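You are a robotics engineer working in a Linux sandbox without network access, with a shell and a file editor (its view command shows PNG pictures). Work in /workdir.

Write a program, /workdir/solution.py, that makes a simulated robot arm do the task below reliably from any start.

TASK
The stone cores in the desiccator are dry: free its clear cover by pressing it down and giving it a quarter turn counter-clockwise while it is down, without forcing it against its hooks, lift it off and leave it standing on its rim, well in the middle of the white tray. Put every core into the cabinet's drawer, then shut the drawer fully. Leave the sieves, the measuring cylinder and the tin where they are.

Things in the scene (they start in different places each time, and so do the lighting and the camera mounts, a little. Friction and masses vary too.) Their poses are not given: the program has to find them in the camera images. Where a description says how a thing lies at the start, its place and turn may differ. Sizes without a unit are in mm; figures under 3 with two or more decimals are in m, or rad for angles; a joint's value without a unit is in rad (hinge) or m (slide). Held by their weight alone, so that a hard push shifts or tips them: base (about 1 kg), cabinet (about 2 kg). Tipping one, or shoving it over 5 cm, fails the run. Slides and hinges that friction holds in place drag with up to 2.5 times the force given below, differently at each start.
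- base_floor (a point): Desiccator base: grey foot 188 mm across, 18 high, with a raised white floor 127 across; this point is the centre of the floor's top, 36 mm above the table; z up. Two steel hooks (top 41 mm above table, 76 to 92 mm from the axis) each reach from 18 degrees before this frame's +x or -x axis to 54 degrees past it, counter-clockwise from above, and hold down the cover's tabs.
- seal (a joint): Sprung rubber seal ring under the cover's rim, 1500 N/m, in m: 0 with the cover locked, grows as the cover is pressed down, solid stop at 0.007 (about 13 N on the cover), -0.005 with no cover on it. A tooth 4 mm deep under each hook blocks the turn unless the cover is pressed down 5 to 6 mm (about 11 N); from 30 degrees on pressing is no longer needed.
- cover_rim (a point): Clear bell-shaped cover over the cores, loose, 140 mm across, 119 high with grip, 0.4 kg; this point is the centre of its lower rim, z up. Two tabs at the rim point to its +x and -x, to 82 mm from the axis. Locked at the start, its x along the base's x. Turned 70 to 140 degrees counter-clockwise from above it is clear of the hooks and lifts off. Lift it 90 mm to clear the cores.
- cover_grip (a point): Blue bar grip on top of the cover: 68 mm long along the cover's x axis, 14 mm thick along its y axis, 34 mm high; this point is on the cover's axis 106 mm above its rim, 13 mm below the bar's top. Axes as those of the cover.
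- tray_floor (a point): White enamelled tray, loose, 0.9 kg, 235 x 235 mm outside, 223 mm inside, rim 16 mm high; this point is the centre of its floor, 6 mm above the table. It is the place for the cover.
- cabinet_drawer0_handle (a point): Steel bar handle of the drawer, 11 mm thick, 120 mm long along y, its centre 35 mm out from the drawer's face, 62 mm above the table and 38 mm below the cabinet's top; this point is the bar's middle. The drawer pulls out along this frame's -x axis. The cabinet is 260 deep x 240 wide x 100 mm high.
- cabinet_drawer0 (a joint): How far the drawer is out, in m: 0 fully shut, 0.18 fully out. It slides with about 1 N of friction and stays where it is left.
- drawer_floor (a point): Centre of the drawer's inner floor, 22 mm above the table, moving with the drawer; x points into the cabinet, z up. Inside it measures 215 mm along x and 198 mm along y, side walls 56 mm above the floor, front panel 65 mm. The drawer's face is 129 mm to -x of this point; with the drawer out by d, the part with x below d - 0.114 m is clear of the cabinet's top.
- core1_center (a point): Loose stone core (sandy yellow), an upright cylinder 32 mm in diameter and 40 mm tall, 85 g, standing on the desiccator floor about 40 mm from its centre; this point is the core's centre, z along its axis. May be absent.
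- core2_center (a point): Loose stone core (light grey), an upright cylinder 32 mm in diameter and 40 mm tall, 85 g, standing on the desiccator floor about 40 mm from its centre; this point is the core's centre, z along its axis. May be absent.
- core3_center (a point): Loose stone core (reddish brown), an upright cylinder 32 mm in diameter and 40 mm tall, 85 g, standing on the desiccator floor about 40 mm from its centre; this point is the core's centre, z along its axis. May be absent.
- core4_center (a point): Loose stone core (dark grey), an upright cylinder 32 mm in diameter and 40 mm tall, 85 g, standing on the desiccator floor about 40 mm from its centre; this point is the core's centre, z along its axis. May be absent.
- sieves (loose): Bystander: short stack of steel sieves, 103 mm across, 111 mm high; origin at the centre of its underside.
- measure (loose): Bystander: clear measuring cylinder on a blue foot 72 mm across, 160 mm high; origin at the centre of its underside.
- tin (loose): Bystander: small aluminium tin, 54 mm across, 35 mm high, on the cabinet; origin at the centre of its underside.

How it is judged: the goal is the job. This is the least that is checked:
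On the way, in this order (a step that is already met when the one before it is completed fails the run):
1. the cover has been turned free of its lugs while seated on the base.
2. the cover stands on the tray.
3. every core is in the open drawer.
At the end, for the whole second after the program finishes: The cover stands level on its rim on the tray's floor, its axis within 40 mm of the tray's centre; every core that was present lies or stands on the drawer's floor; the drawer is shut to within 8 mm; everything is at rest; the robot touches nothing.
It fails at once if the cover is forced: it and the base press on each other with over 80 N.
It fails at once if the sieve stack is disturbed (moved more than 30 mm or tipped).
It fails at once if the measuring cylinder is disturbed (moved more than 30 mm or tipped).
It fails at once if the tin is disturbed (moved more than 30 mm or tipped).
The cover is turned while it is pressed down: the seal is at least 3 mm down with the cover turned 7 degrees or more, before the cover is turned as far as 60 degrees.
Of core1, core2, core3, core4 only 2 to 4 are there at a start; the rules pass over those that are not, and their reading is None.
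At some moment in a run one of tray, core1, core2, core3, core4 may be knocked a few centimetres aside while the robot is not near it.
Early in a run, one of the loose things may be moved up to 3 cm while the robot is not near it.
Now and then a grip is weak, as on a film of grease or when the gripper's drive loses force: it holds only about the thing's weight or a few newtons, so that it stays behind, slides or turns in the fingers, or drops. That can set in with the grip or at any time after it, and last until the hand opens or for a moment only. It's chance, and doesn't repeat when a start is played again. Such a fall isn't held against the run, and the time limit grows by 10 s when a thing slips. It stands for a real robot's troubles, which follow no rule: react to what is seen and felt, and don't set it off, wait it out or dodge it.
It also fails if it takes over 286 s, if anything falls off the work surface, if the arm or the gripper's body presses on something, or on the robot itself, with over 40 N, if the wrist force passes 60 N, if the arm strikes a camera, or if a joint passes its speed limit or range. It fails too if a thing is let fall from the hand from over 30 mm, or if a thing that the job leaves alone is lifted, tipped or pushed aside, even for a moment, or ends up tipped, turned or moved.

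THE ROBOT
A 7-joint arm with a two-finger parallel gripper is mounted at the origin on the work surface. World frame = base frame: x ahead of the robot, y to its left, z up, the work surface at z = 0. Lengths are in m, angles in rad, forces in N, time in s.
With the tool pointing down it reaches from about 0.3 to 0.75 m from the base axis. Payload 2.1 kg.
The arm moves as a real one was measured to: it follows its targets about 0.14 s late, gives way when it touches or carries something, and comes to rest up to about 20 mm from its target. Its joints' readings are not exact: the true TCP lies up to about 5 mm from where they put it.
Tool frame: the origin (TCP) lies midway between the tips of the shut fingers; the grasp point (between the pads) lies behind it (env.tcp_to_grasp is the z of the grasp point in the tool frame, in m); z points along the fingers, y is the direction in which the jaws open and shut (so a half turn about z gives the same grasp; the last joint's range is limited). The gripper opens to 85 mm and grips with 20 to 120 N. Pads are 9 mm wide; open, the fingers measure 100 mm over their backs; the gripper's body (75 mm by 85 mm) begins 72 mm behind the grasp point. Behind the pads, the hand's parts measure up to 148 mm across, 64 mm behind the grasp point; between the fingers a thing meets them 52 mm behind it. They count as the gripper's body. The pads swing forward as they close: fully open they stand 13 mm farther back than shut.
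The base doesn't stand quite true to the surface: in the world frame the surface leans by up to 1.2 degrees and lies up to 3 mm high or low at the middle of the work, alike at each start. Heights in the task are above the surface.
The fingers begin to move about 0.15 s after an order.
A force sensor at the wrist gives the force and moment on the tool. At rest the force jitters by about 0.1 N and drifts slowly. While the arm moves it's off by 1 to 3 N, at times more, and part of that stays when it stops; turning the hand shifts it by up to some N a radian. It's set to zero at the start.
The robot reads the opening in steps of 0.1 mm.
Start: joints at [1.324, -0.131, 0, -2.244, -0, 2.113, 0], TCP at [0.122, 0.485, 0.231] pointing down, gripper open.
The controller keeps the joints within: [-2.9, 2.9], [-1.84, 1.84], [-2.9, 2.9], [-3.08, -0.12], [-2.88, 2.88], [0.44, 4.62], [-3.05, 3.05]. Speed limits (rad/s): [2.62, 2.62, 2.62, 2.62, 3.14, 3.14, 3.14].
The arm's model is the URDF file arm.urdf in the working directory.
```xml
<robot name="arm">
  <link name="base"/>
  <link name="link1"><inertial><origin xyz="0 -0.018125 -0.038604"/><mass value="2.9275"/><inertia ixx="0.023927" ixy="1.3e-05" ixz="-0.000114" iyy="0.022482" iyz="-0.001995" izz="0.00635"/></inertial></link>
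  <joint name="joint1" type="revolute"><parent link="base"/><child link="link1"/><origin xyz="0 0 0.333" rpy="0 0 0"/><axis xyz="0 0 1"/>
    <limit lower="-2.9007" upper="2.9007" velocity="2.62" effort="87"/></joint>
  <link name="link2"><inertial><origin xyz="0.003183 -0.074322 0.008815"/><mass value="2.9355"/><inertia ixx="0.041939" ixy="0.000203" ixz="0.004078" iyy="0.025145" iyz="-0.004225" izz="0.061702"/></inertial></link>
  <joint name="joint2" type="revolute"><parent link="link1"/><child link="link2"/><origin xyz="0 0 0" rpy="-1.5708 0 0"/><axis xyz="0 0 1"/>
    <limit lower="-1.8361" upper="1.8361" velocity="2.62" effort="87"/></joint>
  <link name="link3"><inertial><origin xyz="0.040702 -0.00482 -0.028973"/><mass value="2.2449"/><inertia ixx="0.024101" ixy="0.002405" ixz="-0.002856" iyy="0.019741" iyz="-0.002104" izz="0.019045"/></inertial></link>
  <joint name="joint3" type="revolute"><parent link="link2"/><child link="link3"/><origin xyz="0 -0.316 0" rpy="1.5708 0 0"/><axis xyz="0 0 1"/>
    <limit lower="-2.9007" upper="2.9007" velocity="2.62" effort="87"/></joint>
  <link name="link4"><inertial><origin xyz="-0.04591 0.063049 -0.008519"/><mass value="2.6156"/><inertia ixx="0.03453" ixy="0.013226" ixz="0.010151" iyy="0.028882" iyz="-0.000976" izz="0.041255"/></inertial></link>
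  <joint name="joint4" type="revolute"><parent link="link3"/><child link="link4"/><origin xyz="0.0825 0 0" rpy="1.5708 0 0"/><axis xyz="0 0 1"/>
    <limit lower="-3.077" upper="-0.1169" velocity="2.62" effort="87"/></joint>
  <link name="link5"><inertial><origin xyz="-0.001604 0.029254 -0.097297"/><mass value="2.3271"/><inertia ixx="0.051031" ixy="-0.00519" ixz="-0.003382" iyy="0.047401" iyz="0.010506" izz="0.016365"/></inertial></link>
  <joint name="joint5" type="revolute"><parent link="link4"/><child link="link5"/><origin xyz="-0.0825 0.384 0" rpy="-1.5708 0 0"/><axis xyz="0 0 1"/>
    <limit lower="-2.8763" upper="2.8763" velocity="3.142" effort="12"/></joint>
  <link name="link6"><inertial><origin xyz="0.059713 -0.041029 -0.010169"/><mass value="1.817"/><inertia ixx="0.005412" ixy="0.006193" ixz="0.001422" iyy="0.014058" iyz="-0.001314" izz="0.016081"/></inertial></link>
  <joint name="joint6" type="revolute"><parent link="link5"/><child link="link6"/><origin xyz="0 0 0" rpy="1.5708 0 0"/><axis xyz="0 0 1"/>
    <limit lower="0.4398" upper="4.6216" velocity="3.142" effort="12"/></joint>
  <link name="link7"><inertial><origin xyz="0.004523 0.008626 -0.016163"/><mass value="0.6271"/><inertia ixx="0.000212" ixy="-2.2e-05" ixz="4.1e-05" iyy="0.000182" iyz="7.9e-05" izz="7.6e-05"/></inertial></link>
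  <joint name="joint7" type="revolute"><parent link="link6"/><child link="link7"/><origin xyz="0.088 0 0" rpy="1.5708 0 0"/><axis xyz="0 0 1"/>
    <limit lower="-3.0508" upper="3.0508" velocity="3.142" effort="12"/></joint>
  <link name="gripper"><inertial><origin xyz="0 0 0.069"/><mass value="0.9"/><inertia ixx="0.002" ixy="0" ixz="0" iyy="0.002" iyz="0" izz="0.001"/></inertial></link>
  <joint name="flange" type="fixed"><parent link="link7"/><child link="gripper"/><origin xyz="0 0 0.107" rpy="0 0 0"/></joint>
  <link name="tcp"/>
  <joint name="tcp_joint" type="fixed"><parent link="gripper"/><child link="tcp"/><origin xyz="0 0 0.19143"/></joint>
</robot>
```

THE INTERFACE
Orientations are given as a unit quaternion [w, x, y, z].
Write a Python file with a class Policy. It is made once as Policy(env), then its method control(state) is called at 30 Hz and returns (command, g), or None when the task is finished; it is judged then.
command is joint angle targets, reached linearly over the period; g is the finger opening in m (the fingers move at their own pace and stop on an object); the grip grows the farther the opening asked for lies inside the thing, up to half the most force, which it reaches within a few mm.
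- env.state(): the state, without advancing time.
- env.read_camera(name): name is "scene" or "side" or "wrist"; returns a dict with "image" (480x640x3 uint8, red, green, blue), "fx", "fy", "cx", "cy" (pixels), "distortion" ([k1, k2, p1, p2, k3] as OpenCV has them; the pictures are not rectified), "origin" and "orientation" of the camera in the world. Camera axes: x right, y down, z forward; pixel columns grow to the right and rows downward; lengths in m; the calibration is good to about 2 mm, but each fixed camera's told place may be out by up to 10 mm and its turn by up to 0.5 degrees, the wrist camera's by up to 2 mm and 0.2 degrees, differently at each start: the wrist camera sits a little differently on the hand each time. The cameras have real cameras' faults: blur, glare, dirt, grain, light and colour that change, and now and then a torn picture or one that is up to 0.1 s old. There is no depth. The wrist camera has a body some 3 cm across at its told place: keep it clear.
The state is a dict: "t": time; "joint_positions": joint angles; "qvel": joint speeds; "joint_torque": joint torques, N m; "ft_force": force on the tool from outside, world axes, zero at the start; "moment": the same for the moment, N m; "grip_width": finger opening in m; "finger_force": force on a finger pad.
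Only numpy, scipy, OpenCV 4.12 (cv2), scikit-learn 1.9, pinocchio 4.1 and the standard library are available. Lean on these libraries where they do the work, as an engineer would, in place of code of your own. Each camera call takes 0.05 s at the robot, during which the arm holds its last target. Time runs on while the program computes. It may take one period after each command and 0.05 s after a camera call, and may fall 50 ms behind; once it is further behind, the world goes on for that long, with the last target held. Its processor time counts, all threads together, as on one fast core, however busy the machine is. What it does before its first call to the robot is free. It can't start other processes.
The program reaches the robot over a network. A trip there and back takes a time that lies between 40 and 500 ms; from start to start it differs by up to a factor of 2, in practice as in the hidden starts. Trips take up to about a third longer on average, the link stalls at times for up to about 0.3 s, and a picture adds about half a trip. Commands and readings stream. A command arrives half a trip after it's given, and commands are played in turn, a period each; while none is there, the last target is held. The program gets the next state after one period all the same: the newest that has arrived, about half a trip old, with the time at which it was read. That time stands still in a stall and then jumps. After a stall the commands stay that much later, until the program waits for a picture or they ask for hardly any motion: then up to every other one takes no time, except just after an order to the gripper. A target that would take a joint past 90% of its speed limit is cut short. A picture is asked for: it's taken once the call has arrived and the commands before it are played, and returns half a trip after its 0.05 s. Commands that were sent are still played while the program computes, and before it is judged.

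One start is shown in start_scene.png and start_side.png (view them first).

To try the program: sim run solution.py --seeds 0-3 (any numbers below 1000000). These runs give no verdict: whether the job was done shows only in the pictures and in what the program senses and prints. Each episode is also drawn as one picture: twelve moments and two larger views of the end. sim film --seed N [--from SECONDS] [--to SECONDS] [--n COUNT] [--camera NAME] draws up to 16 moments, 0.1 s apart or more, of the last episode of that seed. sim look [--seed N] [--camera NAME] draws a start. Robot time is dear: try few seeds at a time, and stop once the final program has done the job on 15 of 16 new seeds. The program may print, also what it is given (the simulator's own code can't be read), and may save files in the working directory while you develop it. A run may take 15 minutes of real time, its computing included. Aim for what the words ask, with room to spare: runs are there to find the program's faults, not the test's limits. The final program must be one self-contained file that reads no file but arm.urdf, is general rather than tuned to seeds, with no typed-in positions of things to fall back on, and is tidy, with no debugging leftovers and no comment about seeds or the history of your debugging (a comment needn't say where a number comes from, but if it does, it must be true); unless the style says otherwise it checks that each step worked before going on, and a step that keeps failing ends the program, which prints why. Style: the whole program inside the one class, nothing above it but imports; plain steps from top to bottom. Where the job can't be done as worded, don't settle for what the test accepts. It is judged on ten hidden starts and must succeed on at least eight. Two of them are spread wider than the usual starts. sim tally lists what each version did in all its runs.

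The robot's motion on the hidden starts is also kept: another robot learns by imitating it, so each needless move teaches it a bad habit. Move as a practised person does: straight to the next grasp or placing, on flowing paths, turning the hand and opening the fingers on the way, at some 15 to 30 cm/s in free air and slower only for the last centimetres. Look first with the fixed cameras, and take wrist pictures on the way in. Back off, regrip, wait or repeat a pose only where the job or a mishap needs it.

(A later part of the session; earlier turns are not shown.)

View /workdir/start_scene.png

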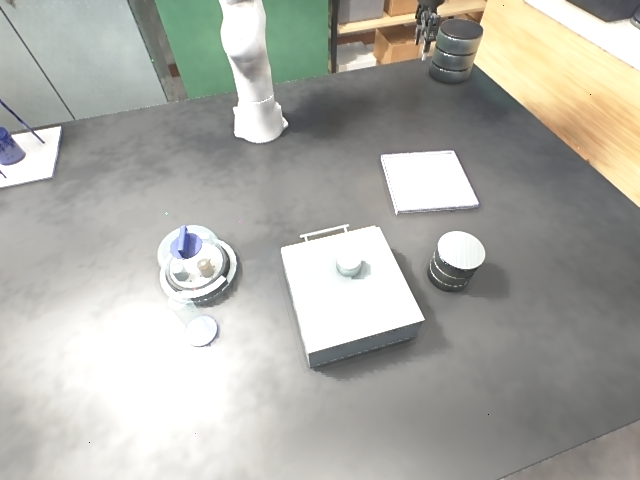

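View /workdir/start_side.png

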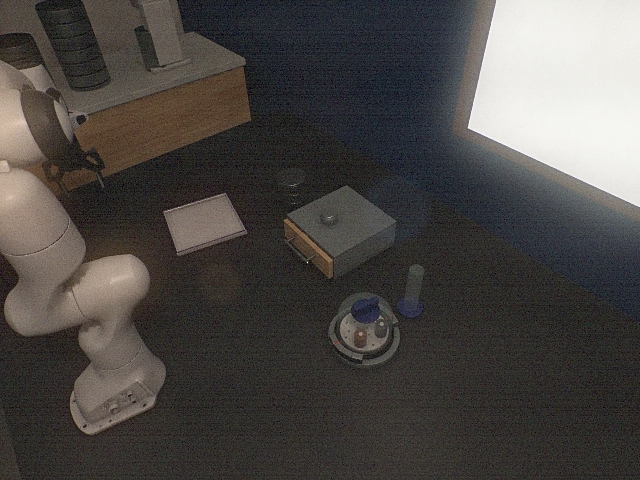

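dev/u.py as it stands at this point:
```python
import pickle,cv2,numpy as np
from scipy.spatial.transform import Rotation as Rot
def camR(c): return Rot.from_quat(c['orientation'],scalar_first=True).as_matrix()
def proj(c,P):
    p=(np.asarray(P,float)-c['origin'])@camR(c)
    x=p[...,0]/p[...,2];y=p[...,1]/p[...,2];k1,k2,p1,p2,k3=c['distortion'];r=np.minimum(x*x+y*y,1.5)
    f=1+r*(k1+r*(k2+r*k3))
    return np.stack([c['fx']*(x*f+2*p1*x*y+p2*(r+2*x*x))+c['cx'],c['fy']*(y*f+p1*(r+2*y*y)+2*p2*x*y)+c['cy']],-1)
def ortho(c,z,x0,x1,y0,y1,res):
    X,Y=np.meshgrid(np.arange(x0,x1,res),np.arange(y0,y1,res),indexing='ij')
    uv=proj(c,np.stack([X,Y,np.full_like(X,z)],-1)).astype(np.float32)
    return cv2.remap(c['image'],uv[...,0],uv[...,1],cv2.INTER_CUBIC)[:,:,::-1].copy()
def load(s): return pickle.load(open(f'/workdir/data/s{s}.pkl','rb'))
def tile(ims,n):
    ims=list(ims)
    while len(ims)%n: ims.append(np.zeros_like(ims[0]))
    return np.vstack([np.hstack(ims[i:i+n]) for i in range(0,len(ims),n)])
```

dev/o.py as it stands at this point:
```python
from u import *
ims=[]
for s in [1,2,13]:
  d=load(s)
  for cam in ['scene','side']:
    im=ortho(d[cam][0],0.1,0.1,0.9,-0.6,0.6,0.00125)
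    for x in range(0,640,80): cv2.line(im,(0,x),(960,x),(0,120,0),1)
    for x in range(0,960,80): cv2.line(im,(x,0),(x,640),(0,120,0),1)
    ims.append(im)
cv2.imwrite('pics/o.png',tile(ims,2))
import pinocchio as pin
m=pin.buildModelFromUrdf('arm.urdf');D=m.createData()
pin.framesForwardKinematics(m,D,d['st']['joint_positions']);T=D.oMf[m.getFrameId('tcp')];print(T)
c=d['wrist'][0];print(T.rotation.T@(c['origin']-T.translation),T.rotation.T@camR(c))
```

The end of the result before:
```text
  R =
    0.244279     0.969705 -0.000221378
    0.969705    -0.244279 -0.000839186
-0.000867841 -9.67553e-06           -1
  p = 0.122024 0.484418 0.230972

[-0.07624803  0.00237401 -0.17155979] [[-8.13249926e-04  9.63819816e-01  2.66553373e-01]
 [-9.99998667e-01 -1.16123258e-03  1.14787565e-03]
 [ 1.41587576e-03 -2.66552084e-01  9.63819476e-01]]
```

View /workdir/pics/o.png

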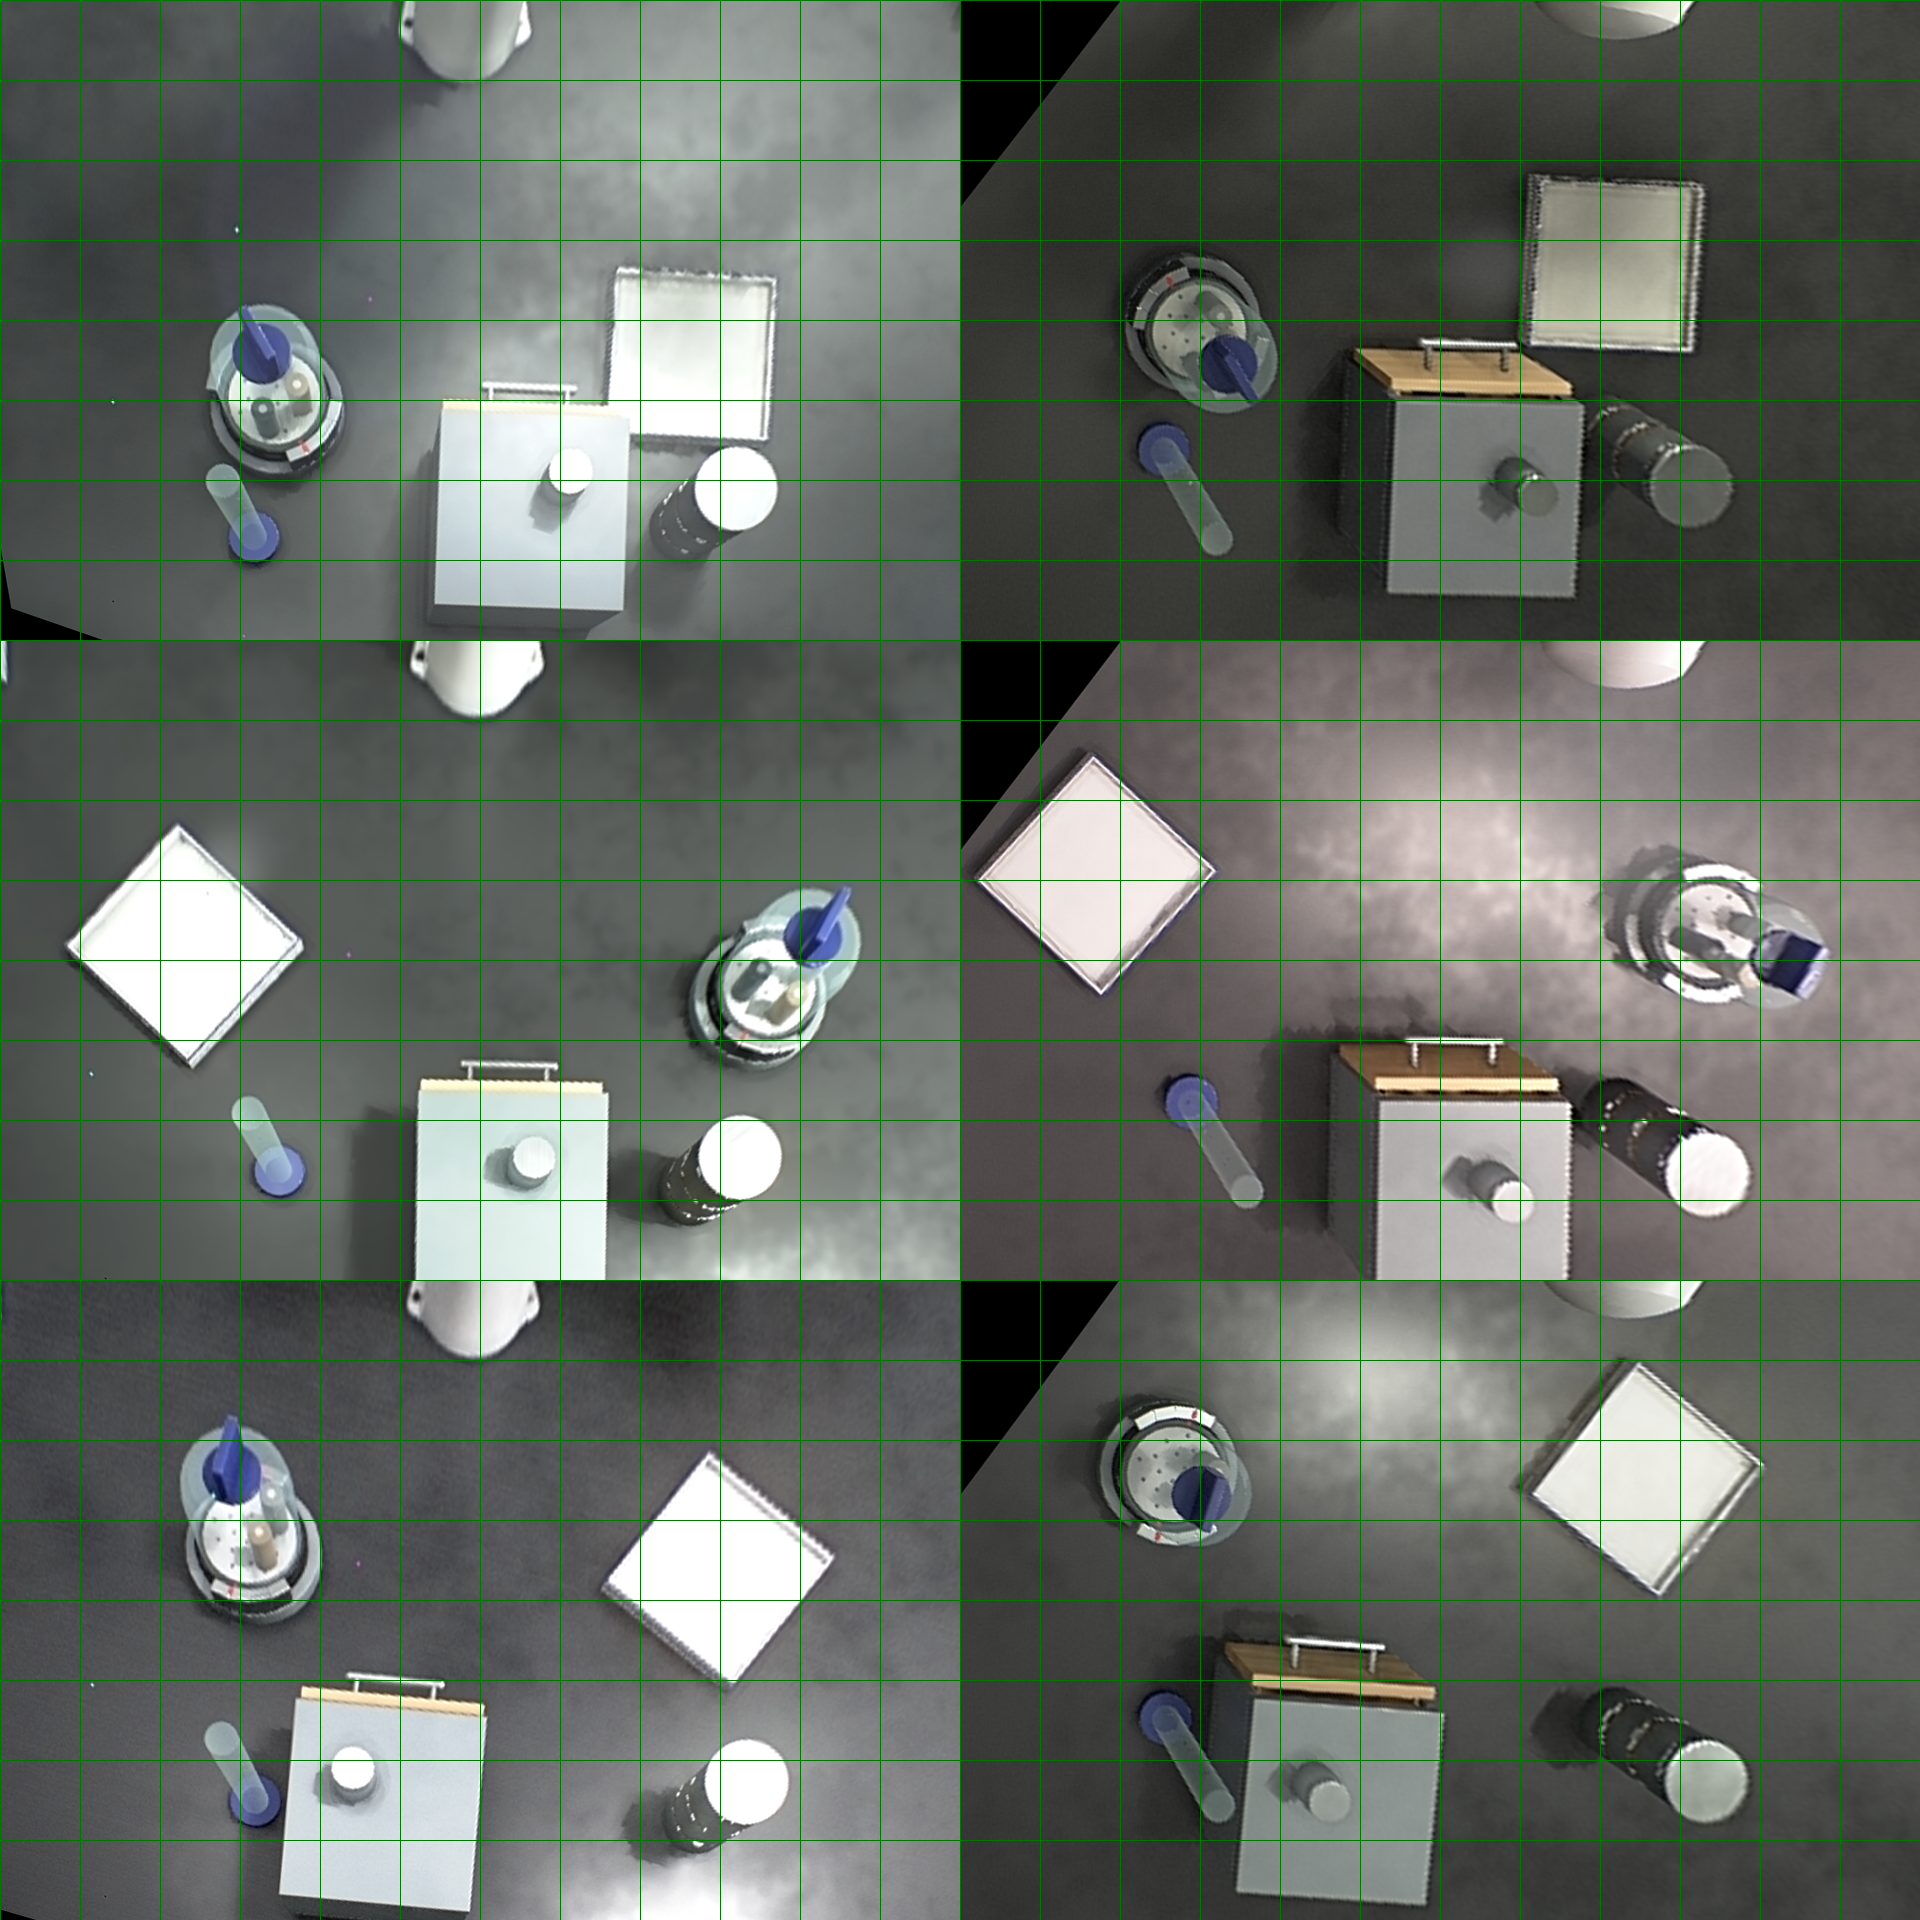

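```bash
cd /workdir; cat > dev/probe.py <<'E'
import numpy as np, pickle, pinocchio as pin
from scipy.spatial.transform import Rotation as Rot
class Policy:
    def __init__(s, env):
        s.env=env; s.m=pin.buildModelFromUrdf('arm.urdf'); s.d=s.m.createData(); s.f=s.m.getFrameId('tcp')
        s.gen=s.run(); s.log=[]; s.pics=[]; s.g=0.085
    def fk(s,q):
        pin.framesForwardKinematics(s.m,s.d,q); return s.d.oMf[s.f].copy()
    def ik(s,p,yaw):
        R=Rot.from_euler('z',yaw).as_matrix()@np.diag([1,-1,-1.]); q=s.q.copy()
        for i in range(5):
            T=s.fk(q); e=np.r_[p-T.translation,pin.log3(R@T.rotation.T)]
            J=pin.computeFrameJacobian(s.m,s.d,q,s.f,pin.LOCAL_WORLD_ALIGNED)
            J=np.delete(J,2,1); q+=np.insert(np.linalg.solve(J,e),2,0)
        return q
    def move(s,p,yaw,v=0.25):
        p=np.array(p);p0=s.p;y0=s.yaw
        n=int(30*max(np.linalg.norm(p-p0)/v*1.5,abs(yaw-y0)/1.0,0.5))
        for i in range(1,n+1):
            u=i/n;u=u*u*(3-2*u); s.p=p0+(p-p0)*u; s.yaw=y0+(yaw-y0)*u; s.q=s.ik(s.p,s.yaw); yield
    def wait(s,t):
        for i in range(int(t*30)): yield
    def pic(s,cams=('wrist',)):
        for n in cams:
            c=s.env.read_camera(n); c['st']=s.env.state(); c['name']=n; s.pics.append(c)
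    def run(s):
        s.q=s.st['joint_positions'].copy(); T=s.fk(s.q); s.p=T.translation.copy(); s.yaw=1.324
        s.pic(('scene','side'))
        yield from s.move([0.4,0.1,0.3],0.3)
        yield from s.move([0.548,-0.268,0.26],0.5); s.pic(); yield from s.wait(1); s.pic()
        yield from s.move([0.548,-0.268,0.19],0.5); s.pic();yield from s.wait(1); s.pic(('wrist','side','scene'))
        s.g=0.04
        yield from s.move([0.548,-0.268,0.19],2.07); yield from s.wait(1); s.pic()
        for dz in [0.002,0.004,0.006,0.008,0.01,0.008,0.006,0.004,0.002,0]:
            yield from s.move([0.548,-0.268,0.19+dz],2.07)
        yield from s.move([0.45,0.27,0.2],1.0); yield from s.wait(1); s.pic()
        yield from s.move([0.55,0.06,0.2],1.57); yield from s.wait(1); s.pic()
        yield from s.move([0.55,0.06,0.13],1.57); yield from s.wait(1); s.pic(('wrist','side','scene'))
        s.g=0.0
        yield from s.move([0.45,0.06,0.13],0); yield from s.wait(1); s.pic(('wrist','side','scene'))
        pickle.dump((s.log,s.pics),open('/workdir/data/probe.pkl','wb'))
    def control(s, st):
        s.st=st
        try: next(s.gen)
        except StopIteration: return None
        s.log.append((st,s.q.copy(),s.g))
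        return s.q,s.g
E
time sim run dev/probe.py --seeds 1
cat > dev/plot.py <<'E'
import numpy as np,cv2
def plot(t,series,fn,W=1800,H=220):
    ims=[];cols=[(0,0,255),(0,150,0),(255,0,0),(0,160,200),(200,0,200),(200,200,0),(0,0,0)]
    for name,Y in series:
        Y=np.asarray(Y,float).reshape(len(t),-1);im=np.full((H,W,3),255,np.uint8);lo,hi=Y.min(),Y.max()+1e-9
        fx=lambda a:(60+(a-t[0])/(t[-1]-t[0])*(W-70));fy=lambda a:(H-15-(a-lo)/(hi-lo)*(H-30))
        st=max(1,int((t[-1]-t[0])/30))
        for x in range(int(t[0])+1,int(t[-1])+1,st): cv2.line(im,(int(fx(x)),0),(int(fx(x)),H),(225,225,225));cv2.putText(im,str(x),(int(fx(x)),H-2),0,.4,(0,0,0))
        for y in np.linspace(lo,hi,5): cv2.line(im,(60,int(fy(y))),(W,int(fy(y))),(225,225,225));cv2.putText(im,'%.3g'%y,(2,int(fy(y))+4),0,.4,(0,0,0))
        if lo<0<hi: cv2.line(im,(60,int(fy(0))),(W,int(fy(0))),(150,150,150))
        for k in range(Y.shape[1]): cv2.polylines(im,[np.stack([fx(np.asarray(t)),fy(Y[:,k])],1).astype(np.int32)],False,cols[k],1,cv2.LINE_AA)
        cv2.putText(im,name,(70,14),0,.5,(0,0,0));ims.append(im)
    cv2.imwrite(fn,np.vstack(ims))
E
cat > dev/p1.py <<'E'
from u import *; from plot import plot
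import pinocchio as pin
m=pin.buildModelFromUrdf('arm.urdf');D=m.createData()
def fk(q): pin.framesForwardKinematics(m,D,q);return D.oMf[m.getFrameId('tcp')].copy()
log,pics=pickle.load(open('data/probe.pkl','rb'))
t=np.array([l[0]['t'] for l in log]);q=np.array([l[0]['joint_positions'] for l in log]);qc=np.array([l[1] for l in log])
P=np.array([fk(a).translation for a in q]);Pc=np.array([fk(a).translation for a in qc])
k=7;qd=np.r_[qc[:1].repeat(k,0),qc[:-k]];Pd=np.r_[Pc[:1].repeat(k,0),Pc[:-k]]
plot(t,[('P',np.c_[P,Pc]),('dP',1000*(P-Pd)),('dq',(q-qd)[:,:4]),('dq',(q-qd)[:,4:]),('qd',[l[0]['qvel'] for l in log]),('F',[l[0]['ft_force'] for l in log]),('M',[l[0]['moment'] for l in log]),('g',[[l[0]['grip_width'],l[2]] for l in log])],'pics/p.png')
for c in pics:
    if c['name']=='wrist':
        T=fk(c['st']['joint_positions']);print(c['st']['t'],T.translation.round(4),(T.rotation.T@(c['origin']-T.translation)).round(4))
cv2.imwrite('pics/o.png',tile([c['image'][:,:,::-1] for c in pics[2:]],3))
E
python dev/p1.py
```

View /workdir/pics/o.png

View /workdir/pics/p.png

```text
seed 1: ran (29.65 s)
  peaks (forces smoothed over 0.04 s; joint_speed as a share of its limit): {'wrist_N': 1.54, 'joint_speed': 0.48}
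seed 1 drawn, picture: /workdir/pics/film_27_1.png
1 run
5.6167 [ 0.5455 -0.2654  0.2543] [-0.0767 -0.0017 -0.1721]
6.7583 [ 0.5474 -0.2668  0.2553] [-0.0763  0.0024 -0.1716]
7.4 [ 0.5475 -0.2669  0.1922] [-0.0767  0.0018 -0.186 ]
8.5333 [ 0.548  -0.2673  0.1823] [-0.0762  0.0024 -0.1715]
11.525 [ 0.5481 -0.2673  0.1823] [-0.0762  0.0024 -0.1716]
20.925 [0.4475 0.2653 0.1973] [-0.0762  0.0024 -0.1716]
23.425 [0.5483 0.0582 0.1964] [-0.0763  0.0024 -0.1716]
25.0667 [0.5484 0.0581 0.1225] [-0.0762  0.0024 -0.1716]
28.05 [0.4535 0.0566 0.124 ] [-0.0762  0.0024 -0.1716]

real	0m48.291s
user	0m0.049s
sys	0m0.012s
```

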